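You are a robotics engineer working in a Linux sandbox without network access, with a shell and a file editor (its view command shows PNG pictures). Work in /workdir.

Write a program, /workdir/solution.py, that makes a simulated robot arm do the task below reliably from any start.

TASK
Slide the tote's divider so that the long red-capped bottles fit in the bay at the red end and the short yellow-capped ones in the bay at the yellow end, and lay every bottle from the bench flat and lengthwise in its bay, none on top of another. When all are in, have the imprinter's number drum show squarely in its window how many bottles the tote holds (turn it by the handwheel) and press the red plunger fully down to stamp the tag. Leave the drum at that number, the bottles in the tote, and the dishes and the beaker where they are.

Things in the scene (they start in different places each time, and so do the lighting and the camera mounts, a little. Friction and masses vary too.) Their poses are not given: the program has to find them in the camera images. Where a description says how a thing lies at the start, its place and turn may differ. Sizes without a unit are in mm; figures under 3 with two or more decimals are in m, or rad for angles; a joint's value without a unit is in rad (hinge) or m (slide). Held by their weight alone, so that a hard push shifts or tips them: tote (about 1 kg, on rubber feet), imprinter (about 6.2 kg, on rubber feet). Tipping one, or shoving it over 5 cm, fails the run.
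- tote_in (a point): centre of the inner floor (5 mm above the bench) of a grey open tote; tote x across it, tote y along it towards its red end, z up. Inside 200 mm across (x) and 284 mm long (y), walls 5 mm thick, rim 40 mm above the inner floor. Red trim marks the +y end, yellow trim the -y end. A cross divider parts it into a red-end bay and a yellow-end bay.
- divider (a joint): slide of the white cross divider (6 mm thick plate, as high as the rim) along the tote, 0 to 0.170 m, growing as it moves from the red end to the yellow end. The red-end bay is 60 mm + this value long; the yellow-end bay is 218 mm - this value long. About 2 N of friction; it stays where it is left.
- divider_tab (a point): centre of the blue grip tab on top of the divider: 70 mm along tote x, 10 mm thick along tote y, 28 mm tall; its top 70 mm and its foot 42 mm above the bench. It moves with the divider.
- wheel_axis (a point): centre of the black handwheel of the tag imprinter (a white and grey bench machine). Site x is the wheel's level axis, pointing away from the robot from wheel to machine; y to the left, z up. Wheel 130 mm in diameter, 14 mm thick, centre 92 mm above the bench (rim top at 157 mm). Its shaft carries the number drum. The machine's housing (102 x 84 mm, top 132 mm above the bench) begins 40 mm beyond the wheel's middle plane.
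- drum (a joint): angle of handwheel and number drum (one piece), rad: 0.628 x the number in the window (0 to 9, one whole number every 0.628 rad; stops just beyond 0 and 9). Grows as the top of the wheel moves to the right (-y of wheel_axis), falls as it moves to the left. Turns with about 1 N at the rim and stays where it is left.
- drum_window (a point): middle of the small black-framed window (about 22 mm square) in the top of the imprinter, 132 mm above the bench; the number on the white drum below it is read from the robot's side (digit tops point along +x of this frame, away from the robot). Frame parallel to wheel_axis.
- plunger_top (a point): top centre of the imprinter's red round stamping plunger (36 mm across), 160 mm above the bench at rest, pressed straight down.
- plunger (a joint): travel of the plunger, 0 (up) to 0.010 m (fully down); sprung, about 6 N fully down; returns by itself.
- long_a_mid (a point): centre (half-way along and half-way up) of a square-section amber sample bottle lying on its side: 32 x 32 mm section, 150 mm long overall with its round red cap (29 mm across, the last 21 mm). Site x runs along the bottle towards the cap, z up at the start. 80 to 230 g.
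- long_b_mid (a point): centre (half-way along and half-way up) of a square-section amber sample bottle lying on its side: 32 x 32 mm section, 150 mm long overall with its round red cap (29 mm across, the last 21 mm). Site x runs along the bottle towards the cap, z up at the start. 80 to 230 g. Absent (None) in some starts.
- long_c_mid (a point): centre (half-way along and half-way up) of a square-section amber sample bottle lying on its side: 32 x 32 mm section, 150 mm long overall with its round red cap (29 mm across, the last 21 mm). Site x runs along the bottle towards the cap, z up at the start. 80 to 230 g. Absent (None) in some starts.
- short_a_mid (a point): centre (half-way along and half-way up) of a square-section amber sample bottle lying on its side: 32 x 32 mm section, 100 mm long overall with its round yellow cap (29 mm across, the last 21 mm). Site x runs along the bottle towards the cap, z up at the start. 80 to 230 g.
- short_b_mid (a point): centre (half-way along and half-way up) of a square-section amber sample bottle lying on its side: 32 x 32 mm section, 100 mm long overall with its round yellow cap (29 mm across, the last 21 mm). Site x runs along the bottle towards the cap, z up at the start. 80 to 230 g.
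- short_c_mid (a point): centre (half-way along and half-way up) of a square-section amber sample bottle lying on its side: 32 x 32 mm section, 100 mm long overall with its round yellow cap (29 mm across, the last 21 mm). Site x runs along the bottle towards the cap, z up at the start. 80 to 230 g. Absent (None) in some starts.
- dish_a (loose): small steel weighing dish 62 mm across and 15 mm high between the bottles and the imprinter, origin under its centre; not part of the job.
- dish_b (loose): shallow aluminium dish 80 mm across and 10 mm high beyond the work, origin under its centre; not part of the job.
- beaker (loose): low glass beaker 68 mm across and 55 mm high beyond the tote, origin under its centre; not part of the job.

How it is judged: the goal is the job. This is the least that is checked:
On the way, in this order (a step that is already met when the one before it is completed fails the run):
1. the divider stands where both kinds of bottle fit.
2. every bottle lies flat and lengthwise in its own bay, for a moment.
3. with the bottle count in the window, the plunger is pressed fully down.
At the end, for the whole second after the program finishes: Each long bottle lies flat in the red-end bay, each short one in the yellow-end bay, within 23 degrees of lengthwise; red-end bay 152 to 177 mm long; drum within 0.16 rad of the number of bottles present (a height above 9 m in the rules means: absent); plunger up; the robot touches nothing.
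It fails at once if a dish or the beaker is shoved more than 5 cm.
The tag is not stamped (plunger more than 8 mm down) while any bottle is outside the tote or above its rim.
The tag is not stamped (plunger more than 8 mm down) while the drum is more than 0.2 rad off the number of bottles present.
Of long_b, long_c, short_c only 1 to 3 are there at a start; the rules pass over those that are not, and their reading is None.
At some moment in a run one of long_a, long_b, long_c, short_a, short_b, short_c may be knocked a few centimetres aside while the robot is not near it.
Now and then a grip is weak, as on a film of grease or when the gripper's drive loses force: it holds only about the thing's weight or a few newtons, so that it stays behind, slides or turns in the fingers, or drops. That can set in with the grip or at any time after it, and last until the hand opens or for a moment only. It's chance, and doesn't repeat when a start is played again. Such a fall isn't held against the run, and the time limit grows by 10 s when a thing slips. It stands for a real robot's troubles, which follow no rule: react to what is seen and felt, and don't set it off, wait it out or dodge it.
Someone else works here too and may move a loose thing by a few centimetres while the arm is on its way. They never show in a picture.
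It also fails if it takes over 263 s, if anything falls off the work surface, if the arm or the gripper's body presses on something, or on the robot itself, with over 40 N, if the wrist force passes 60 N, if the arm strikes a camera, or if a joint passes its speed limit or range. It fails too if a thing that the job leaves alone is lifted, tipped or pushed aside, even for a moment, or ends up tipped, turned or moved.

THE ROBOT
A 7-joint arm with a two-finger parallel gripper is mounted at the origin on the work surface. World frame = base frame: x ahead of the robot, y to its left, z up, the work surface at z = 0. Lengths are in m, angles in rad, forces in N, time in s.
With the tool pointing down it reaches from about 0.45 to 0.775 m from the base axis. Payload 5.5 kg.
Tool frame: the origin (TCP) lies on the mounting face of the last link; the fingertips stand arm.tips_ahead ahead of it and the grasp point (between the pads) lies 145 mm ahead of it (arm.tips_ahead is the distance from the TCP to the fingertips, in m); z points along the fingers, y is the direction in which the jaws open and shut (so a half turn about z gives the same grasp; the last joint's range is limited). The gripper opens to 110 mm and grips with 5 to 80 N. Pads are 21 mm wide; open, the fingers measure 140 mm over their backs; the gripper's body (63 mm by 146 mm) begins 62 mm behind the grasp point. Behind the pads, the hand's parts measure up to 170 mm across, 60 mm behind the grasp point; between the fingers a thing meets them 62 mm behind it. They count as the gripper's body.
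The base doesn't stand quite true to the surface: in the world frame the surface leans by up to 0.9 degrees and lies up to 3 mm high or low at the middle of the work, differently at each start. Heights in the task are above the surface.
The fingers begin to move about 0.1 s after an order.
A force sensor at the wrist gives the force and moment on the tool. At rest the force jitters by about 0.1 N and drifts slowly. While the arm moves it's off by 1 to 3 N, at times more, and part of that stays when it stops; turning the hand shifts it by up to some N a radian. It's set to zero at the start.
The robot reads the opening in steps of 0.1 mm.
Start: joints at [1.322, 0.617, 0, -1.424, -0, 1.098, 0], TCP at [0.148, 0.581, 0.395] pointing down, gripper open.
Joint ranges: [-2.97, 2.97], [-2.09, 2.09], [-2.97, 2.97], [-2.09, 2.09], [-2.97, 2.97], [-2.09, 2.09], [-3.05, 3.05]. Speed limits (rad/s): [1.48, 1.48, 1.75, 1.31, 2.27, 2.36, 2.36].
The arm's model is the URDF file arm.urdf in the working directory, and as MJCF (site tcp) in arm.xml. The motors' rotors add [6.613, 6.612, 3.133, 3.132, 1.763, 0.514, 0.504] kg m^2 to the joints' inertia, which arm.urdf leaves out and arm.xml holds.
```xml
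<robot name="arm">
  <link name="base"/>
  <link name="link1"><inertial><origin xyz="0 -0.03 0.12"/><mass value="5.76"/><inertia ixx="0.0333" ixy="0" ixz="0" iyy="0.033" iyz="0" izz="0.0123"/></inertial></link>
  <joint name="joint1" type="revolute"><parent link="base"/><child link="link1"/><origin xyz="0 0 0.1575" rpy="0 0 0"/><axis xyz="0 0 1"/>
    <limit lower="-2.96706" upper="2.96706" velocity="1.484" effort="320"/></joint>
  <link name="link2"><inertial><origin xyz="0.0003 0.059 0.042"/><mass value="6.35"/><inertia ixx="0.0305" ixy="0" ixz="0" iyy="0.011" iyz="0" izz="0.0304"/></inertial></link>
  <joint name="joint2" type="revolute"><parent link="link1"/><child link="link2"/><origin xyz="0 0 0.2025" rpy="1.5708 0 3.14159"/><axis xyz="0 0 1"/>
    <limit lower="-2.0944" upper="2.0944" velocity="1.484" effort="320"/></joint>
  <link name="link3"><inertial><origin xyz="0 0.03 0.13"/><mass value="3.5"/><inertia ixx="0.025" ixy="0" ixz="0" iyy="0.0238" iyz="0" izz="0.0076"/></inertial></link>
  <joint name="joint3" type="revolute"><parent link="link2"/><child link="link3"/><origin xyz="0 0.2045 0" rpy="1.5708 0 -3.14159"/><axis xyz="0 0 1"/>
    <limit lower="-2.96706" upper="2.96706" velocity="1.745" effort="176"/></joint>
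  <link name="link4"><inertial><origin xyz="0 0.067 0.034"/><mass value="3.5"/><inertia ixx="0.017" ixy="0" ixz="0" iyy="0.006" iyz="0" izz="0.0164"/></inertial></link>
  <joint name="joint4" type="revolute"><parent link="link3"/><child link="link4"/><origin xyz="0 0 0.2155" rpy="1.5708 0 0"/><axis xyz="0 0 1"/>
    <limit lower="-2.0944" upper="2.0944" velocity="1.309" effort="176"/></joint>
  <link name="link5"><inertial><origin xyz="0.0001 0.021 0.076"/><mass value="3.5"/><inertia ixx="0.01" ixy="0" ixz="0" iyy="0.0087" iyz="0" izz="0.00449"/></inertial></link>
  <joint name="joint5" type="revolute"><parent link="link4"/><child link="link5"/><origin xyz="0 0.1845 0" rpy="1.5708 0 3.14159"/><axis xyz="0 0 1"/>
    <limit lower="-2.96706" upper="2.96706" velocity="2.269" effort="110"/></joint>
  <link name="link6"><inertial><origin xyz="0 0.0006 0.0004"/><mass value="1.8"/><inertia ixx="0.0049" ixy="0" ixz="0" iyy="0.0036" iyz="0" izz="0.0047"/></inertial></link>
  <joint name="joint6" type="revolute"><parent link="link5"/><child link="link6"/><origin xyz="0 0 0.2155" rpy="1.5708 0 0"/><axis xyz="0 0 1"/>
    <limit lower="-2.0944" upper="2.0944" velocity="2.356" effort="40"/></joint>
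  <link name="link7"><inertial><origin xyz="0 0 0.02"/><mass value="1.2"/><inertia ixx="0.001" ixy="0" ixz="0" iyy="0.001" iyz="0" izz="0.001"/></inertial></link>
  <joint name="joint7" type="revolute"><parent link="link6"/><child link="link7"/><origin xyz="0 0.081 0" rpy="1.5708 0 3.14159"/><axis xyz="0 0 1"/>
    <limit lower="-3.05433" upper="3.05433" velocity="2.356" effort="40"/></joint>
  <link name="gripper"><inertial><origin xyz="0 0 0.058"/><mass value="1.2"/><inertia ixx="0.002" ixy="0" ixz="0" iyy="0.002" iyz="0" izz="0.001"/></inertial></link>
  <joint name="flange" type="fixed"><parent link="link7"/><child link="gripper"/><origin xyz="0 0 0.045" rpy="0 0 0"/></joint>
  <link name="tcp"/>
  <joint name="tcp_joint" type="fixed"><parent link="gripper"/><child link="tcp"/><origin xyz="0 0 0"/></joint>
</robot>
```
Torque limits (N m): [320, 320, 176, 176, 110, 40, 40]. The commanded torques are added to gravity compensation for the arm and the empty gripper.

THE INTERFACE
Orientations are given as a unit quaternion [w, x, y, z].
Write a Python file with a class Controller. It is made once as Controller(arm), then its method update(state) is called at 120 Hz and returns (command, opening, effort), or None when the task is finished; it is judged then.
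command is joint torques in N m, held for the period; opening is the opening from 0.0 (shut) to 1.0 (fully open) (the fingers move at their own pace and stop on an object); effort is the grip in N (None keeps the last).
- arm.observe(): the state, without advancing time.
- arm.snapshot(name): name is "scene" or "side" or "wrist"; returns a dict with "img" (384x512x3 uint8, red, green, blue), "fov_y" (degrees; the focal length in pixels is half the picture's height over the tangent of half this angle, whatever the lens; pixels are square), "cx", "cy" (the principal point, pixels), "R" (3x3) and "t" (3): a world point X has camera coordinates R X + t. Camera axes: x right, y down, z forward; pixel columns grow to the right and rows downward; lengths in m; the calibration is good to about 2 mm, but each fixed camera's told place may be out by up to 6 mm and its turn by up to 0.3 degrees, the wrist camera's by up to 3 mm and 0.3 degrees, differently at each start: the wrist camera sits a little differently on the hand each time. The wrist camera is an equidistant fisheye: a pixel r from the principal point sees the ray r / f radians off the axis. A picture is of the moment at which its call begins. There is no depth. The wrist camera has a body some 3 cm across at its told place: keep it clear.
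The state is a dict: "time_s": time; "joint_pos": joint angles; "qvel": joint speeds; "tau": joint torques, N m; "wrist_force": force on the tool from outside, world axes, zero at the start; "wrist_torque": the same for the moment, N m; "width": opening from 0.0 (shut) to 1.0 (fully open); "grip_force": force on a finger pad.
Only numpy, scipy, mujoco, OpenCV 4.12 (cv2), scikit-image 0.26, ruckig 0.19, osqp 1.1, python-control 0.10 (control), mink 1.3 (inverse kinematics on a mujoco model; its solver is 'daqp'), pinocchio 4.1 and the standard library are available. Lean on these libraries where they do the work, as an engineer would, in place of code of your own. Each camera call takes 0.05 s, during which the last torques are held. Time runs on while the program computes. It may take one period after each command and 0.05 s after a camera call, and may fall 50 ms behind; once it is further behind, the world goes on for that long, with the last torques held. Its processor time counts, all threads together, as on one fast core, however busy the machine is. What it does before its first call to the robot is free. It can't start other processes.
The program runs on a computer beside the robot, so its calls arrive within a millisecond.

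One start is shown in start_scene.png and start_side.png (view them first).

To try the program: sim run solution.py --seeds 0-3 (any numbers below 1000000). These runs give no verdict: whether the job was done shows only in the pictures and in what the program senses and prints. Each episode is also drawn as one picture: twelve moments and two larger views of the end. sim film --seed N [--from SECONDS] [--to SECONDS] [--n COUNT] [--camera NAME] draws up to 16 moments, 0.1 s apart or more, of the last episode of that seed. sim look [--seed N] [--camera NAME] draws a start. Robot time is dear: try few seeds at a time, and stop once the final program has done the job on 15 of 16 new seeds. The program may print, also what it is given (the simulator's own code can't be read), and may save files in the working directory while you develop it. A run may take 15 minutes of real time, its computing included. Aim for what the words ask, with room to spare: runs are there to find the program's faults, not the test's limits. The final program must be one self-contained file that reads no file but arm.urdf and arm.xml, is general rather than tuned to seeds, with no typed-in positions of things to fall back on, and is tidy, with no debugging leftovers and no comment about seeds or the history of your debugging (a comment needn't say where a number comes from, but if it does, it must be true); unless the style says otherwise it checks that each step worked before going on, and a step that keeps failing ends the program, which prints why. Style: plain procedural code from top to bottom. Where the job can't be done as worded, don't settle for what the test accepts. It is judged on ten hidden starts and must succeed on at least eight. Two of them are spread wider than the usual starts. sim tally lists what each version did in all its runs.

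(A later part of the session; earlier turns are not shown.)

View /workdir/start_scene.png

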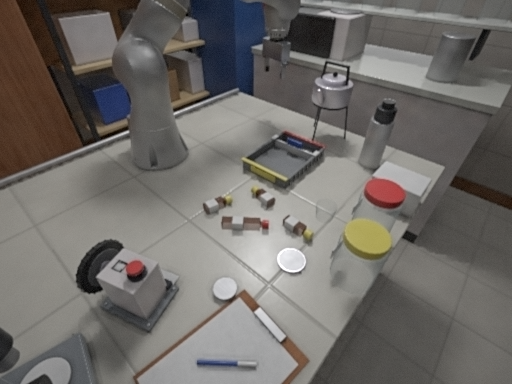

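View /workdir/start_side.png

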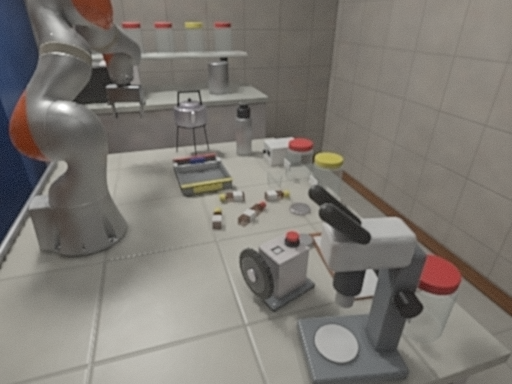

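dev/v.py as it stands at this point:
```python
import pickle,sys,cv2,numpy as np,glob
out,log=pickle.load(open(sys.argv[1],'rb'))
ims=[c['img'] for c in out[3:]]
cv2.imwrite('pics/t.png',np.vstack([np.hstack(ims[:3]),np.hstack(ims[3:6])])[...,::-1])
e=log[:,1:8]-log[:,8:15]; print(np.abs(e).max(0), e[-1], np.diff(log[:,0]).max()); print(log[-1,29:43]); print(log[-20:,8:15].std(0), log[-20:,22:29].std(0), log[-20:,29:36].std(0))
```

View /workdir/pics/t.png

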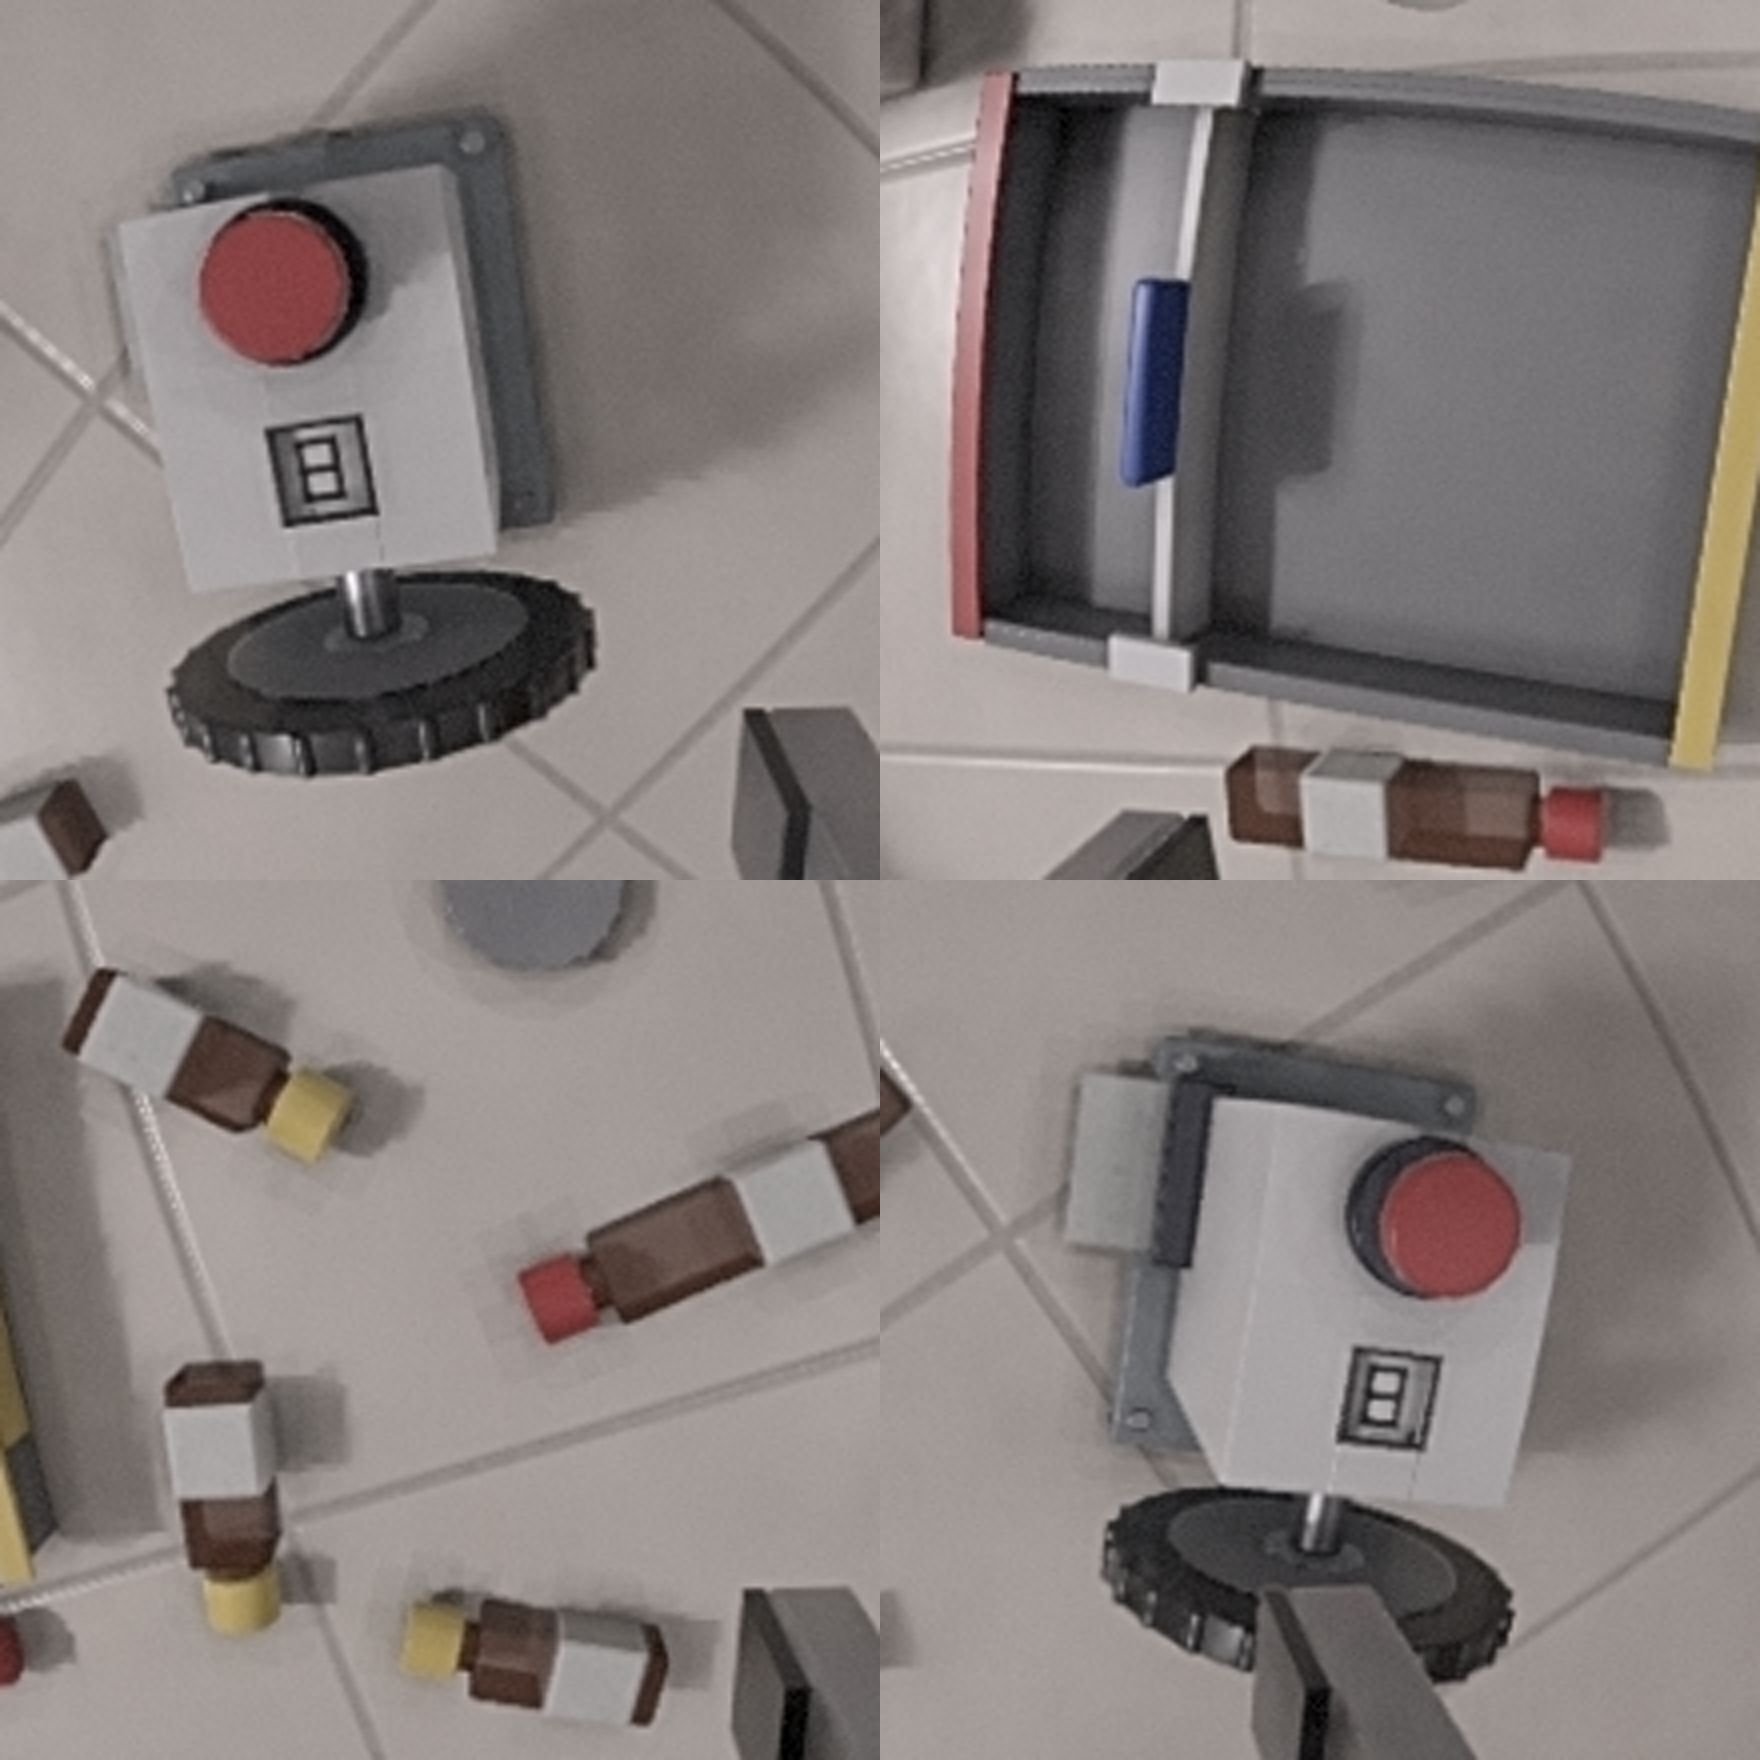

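```bash
cd /workdir; rm dev/data/*; cat dev/motion.py > dev/p1.py; cat >> dev/p1.py <<'E'
def job(r):
    out=[]
    for n in ['scene','side']: out.append((yield from snap(r,n)))
    for az,rad,z,turn,tilt in [(0.5,0.58,0.28,0,0),(0.15,0.58,0.28,0,0),(-0.2,0.58,0.28,0,0),(-0.55,0.58,0.28,0,0),(-0.6,0.58,0.24,1.4,0),(-0.15,0.58,0.24,1.4,0),(0.3,0.58,0.2,1.4,0),(0.45,0.58,0.2,-1.4,0),(0.05,0.58,0.2,-1.4,0),(-0.45,0.58,0.24,-1.4,0)]:
        q=ik(r,np.array([rad*np.cos(az),rad*np.sin(az),z]),down(az+turn),r.q)
        yield from movej(r,q); yield from wait(r,0.1)
        out.append((yield from snap(r,'wrist')))
    key='%d'%(abs(out[0]['t'][0])*1e6); print(key)
    pickle.dump((out,np.array(r.log)),open('dev/data/s_%s.pkl'%key,'wb'))
E
sim run dev/p1.py --seeds 0-5 | grep -v drawn
```

```text
seed 0: ran (16.82 s)
  peaks (forces smoothed over 0.04 s; joint_speed as a share of its limit): {'wrist_N': 4.14, 'joint_speed': 0.6}
  printed:
    399466
seed 1: ran (16.82 s)
  peaks (forces smoothed over 0.04 s; joint_speed as a share of its limit): {'wrist_N': 4.17, 'joint_speed': 0.6}
  printed:
    431775
seed 2: ran (16.82 s)
  peaks (forces smoothed over 0.04 s; joint_speed as a share of its limit): {'wrist_N': 4.11, 'joint_speed': 0.6}
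  printed:
    437867
seed 3: ran (16.82 s)
  peaks (forces smoothed over 0.04 s; joint_speed as a share of its limit): {'wrist_N': 4.13, 'joint_speed': 0.6}; upsets: ['long_a was moved 25 mm at 3.4 s']
  printed:
    412898
seed 4: ran (16.82 s)
  peaks (forces smoothed over 0.04 s; joint_speed as a share of its limit): {'wrist_N': 4.14, 'joint_speed': 0.6}
  printed:
    364586
seed 5: ran (16.82 s)
  peaks (forces smoothed over 0.04 s; joint_speed as a share of its limit): {'wrist_N': 4.14, 'joint_speed': 0.6}
  printed:
    412374
6 run
```

```bash
cd /workdir/dev/data; i=0; for k in 399466 431775 437867 412898 364586 412374; do mv s_$k.pkl a$i.pkl; i=$((i+1)); done; cd ../..; cat > dev/u.py <<'E'
import pickle,sys,cv2,numpy as np,glob
def proj(c,X):
    P=X@np.array(c['R']).T+c['t']; f=192/np.tan(np.radians(c['fov_y'])/2)
    if c['name']!='wrist': return P[...,:2]/P[...,2:]*f+[c['cx'],c['cy']]
    rho=np.hypot(P[...,0],P[...,1]); return P[...,:2]*(f*np.arctan2(rho,P[...,2])/rho)[...,None]+[c['cx'],c['cy']]
def rect(c,x0,x1,y0,y1,z,res):
    X,Y=np.meshgrid(np.arange(x1,x0,-res),np.arange(y1,y0,-res),indexing='ij')
    uv=proj(c,np.stack([X,Y,0*X+z],-1)).astype(np.float32)
    return cv2.remap(c['img'],uv[...,0],uv[...,1],cv2.INTER_CUBIC)
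E
cat > dev/v.py <<'E'
from u import *
rows=[]
for s in range(6):
    out,_=pickle.load(open(f'dev/data/a{s}.pkl','rb'))
    im=np.zeros((400,800,3),np.uint8)
    for k,(a,b) in zip([2,3,4,5],[(0,290),(290,400),(400,500),(500,800)]):
        im[:,a:b]=rect(out[k],0.2,1.0,-0.8,0.8,0.02,0.002)[:400,a:b]
    for r in (0.45,0.775): cv2.circle(im,(400,500),int(r/0.002),(0,255,0),1)
    rows.append(im)
cv2.imwrite('pics/t.png',np.vstack([np.hstack(rows[i:i+2]) for i in (0,2,4)])[...,::-1])
out,_=pickle.load(open(f'dev/data/a0.pkl','rb'));ims=[c['img'] for c in out]
cv2.imwrite('pics/t2.png',np.vstack([np.hstack(ims[i:i+3]) for i in (0,3,6,9)])[...,::-1])
E
python dev/v.py
```

View /workdir/pics/t.png

View /workdir/pics/t2.png

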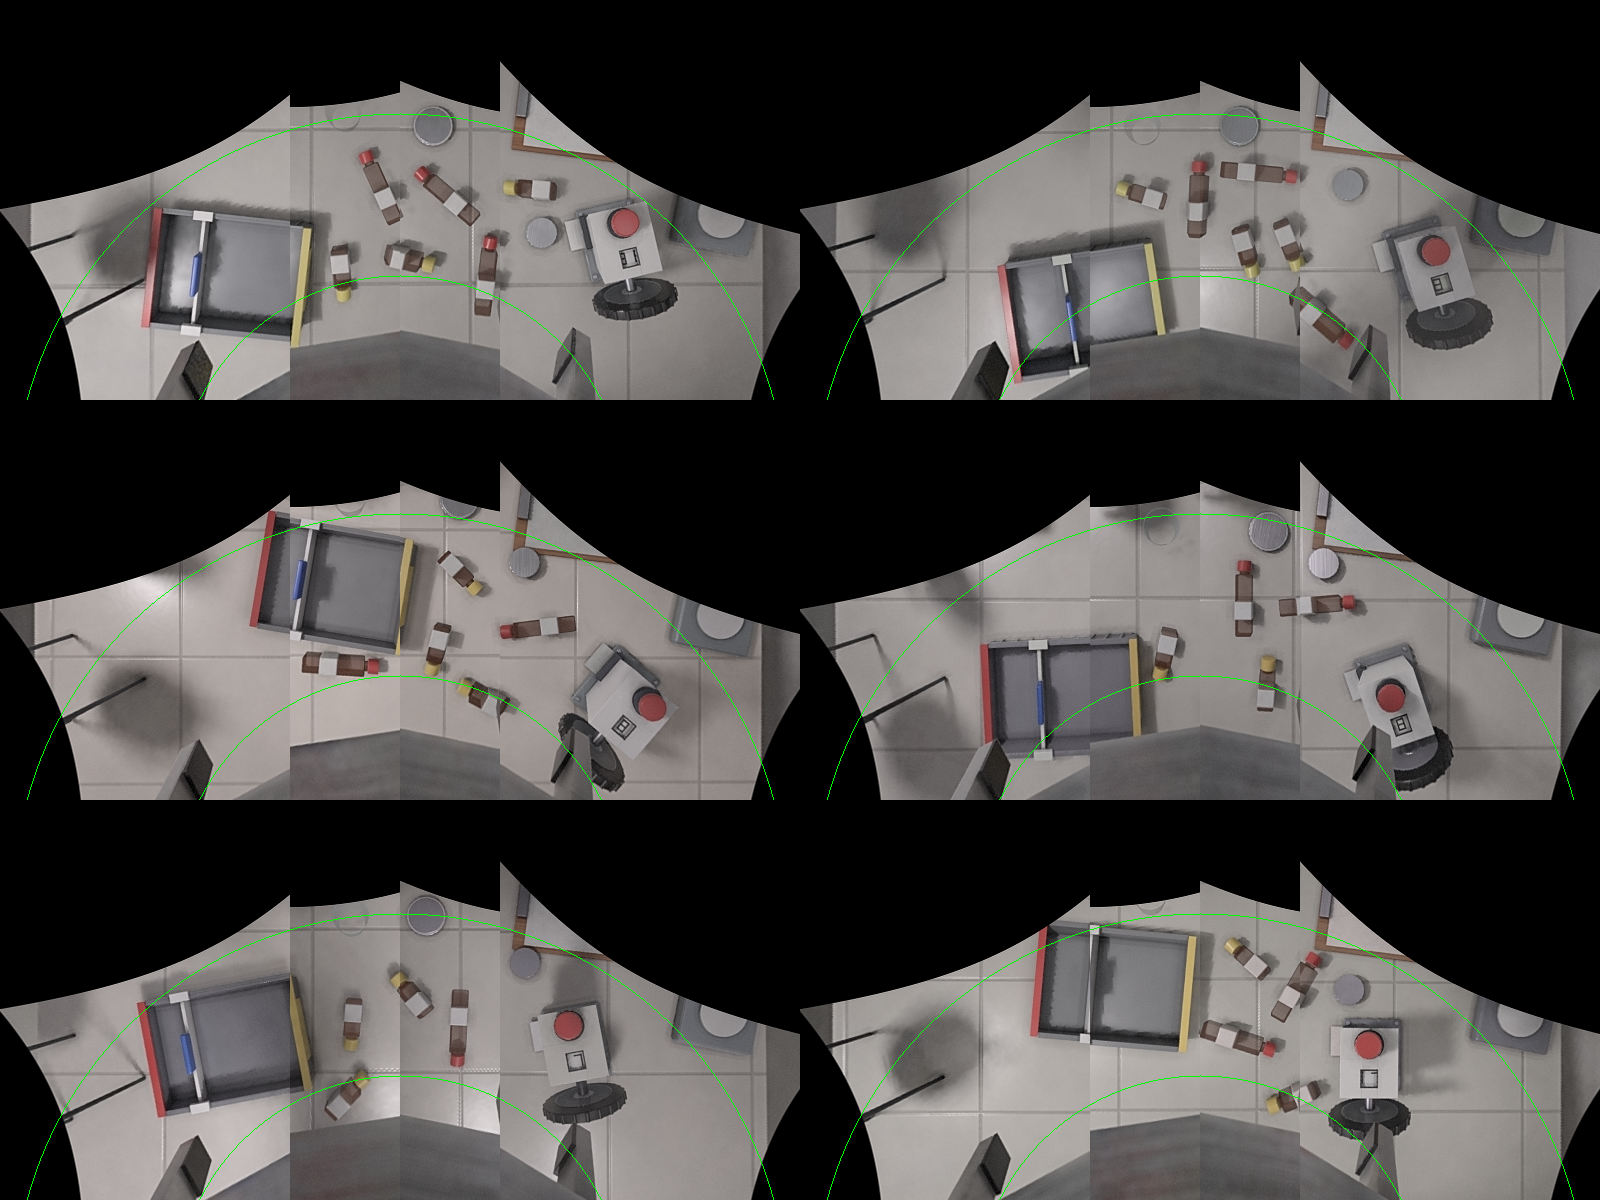

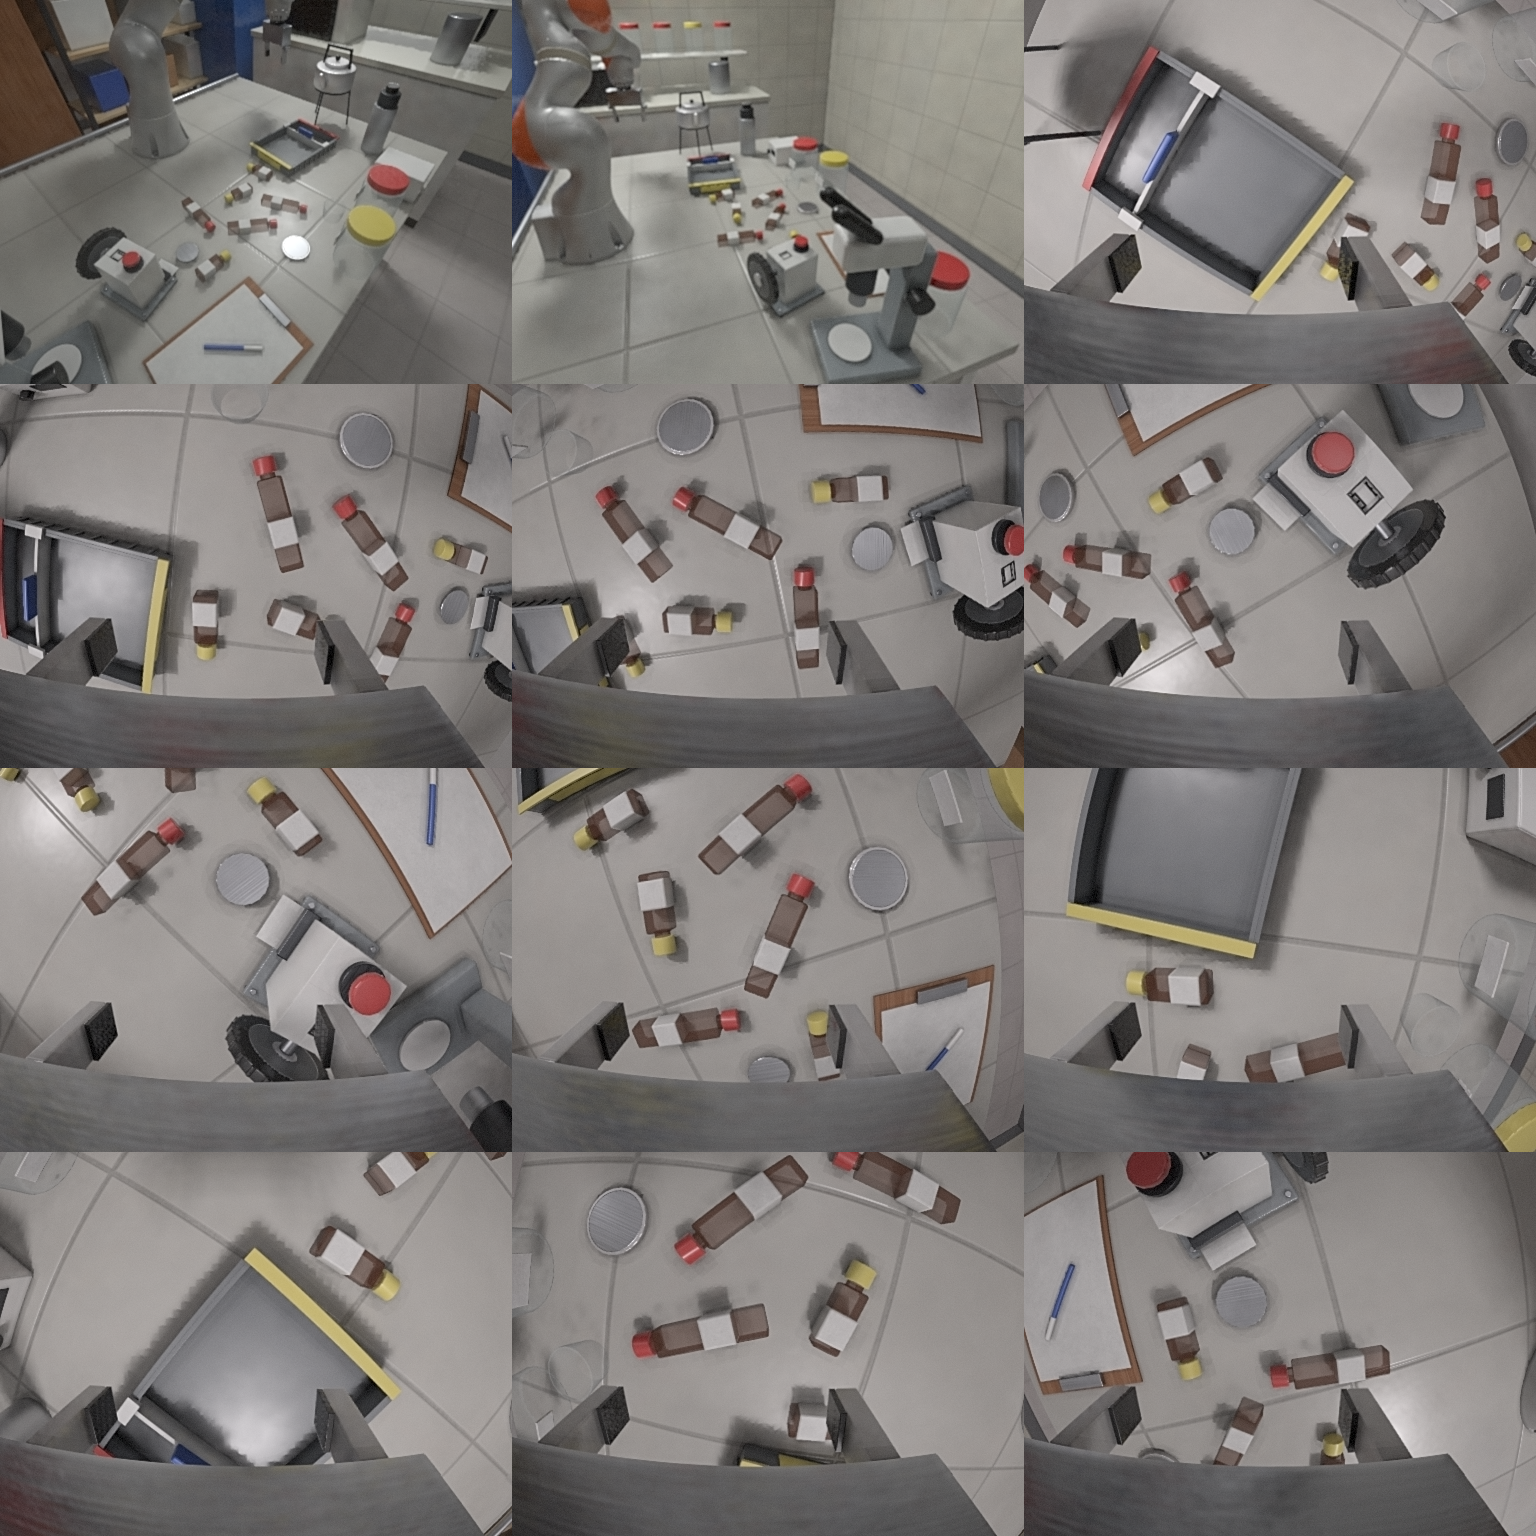

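```bash
cd /workdir; cat > dev/v.py <<'E'
from u import *
def L(s): return pickle.load(open(f'dev/data/a{s}.pkl','rb'))[0]
def grid(im,n):
    for i in range(0,im.shape[0],n): im[i,::4]=(0,255,0); im[::4,i]=(0,255,0)
    return im
a=grid(rect(L(5)[5],0.40,0.60,-0.41,-0.21,0.132,0.00025)[:800,:800].copy(),40)
b=grid(rect(L(3)[2],0.22,0.62,0.08,0.48,0.045,0.0005)[:800,:800].copy(),40)
c=grid(rect(L(1)[3],0.50,0.70,-0.06,0.14,0.032,0.00025)[:800,:800].copy(),40)
d=grid(rect(L(4)[4],0.45,0.65,-0.15,0.05,0.032,0.00025)[:800,:800].copy(),40)
cv2.imwrite('pics/t.png',np.vstack([np.hstack([a,b]),np.hstack([c,d])])[...,::-1])
def ray(c,uv):
    f=192/np.tan(np.radians(c['fov_y'])/2); d=np.array([(uv[0]-c['cx'])/f,(uv[1]-c['cy'])/f,1]); R=np.array(c['R']); d=R.T@d; return -R.T@c['t'],d/np.linalg.norm(d)
def tri(*rs):
    A=sum(np.eye(3)-np.outer(d,d) for o,d in rs); b=sum((np.eye(3)-np.outer(d,d))@o for o,d in rs); return np.linalg.solve(A,b).round(3)
o=L(0)
print('yellow jar',tri(ray(o[0],(371,224)),ray(o[1],(833-512,157))),'red jar',tri(ray(o[0],(388,178)),ray(o[1],(805-512,143))),'kettle top',tri(ray(o[0],(338,45)),ray(o[1],(692-512,93))),'kettle',tri(ray(o[0],(334,78)),ray(o[1],(693-512,117))),'flask',tri(ray(o[0],(389,85)),ray(o[1],(748-512,107))))
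for uv in [(824-512,204),(850-512,218),(858-512,300),(848-512,342)]:
    p,d=ray(o[1],uv); print([(p+d*(y-p[1])/d[1]).round(3) for y in (-0.6,-0.65,-0.7)])
E
python dev/v.py
```

View /workdir/pics/t.png

```text
yellow jar [0.896 0.018 0.157] red jar [0.862 0.206 0.16 ] kettle top [0.443 0.596 0.347] kettle [0.438 0.63  0.215] flask [0.697 0.522 0.276]
[array([ 0.5 , -0.6 ,  0.37]), array([ 0.469, -0.65 ,  0.404]), array([ 0.439, -0.7  ,  0.438])]
[array([ 0.556, -0.6  ,  0.328]), array([ 0.519, -0.65 ,  0.367]), array([ 0.482, -0.7  ,  0.407])]
[array([ 0.604, -0.6  ,  0.103]), array([ 0.561, -0.65 ,  0.17 ]), array([ 0.519, -0.7  ,  0.237])]
[array([ 0.596, -0.6  , -0.031]), array([ 0.554, -0.65 ,  0.051]), array([ 0.512, -0.7  ,  0.134])]
```

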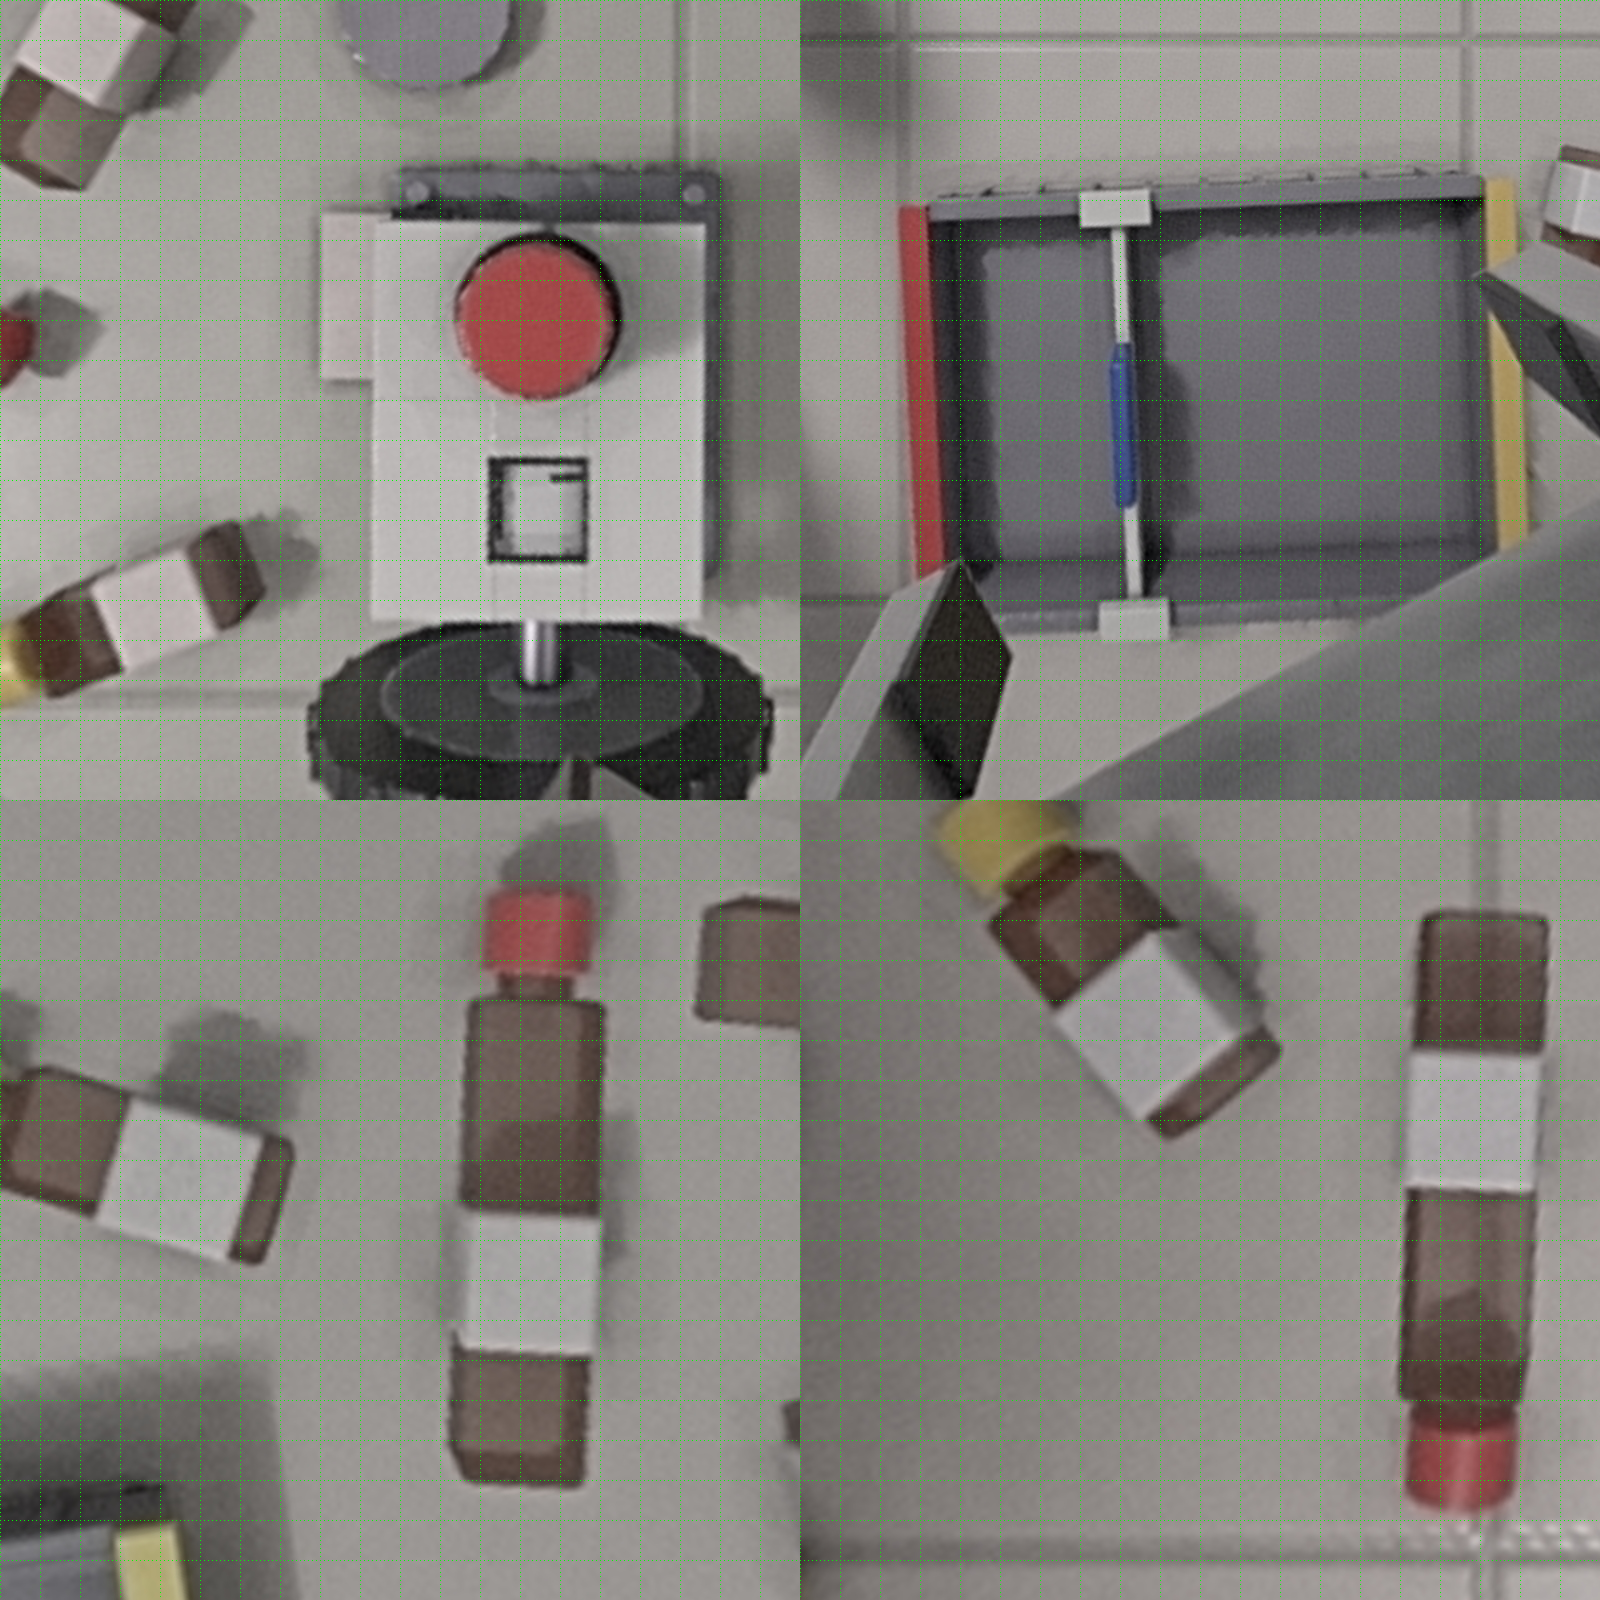

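```bash
cd /workdir; cat > dev/v.py <<'E'
from u import *
def L(s): return pickle.load(open(f'dev/data/a{s}.pkl','rb'))[0]
rows=[]
for s,k in [(0,2),(2,3),(3,3),(5,4)]:
    im=cv2.GaussianBlur(L(s)[k]['img'].astype(np.float32),(0,0),0.8); R,G,B=im.transpose(2,0,1); S=R+G+B+30
    print(np.median(im.reshape(-1,3),0))
    f=lambda x,a: cv2.applyColorMap(np.clip(x/a*255,0,255).astype(np.uint8),cv2.COLORMAP_JET)
    rows.append(np.hstack([L(s)[k]['img'][...,::-1],f((R-G)/S,0.4),f((G-B)/S,0.25),f((R-B)/S,0.4)])[:310])
cv2.imwrite('pics/t.png',np.vstack(rows))
E
python dev/v.py
```

View /workdir/pics/t.png

```text
[137.0322  133.90787 133.3661 ]
[129.66418  122.535614 122.46423 ]
[127.88229 122.91794 120.33236]
[124.58367 118.91696 116.75549]
```

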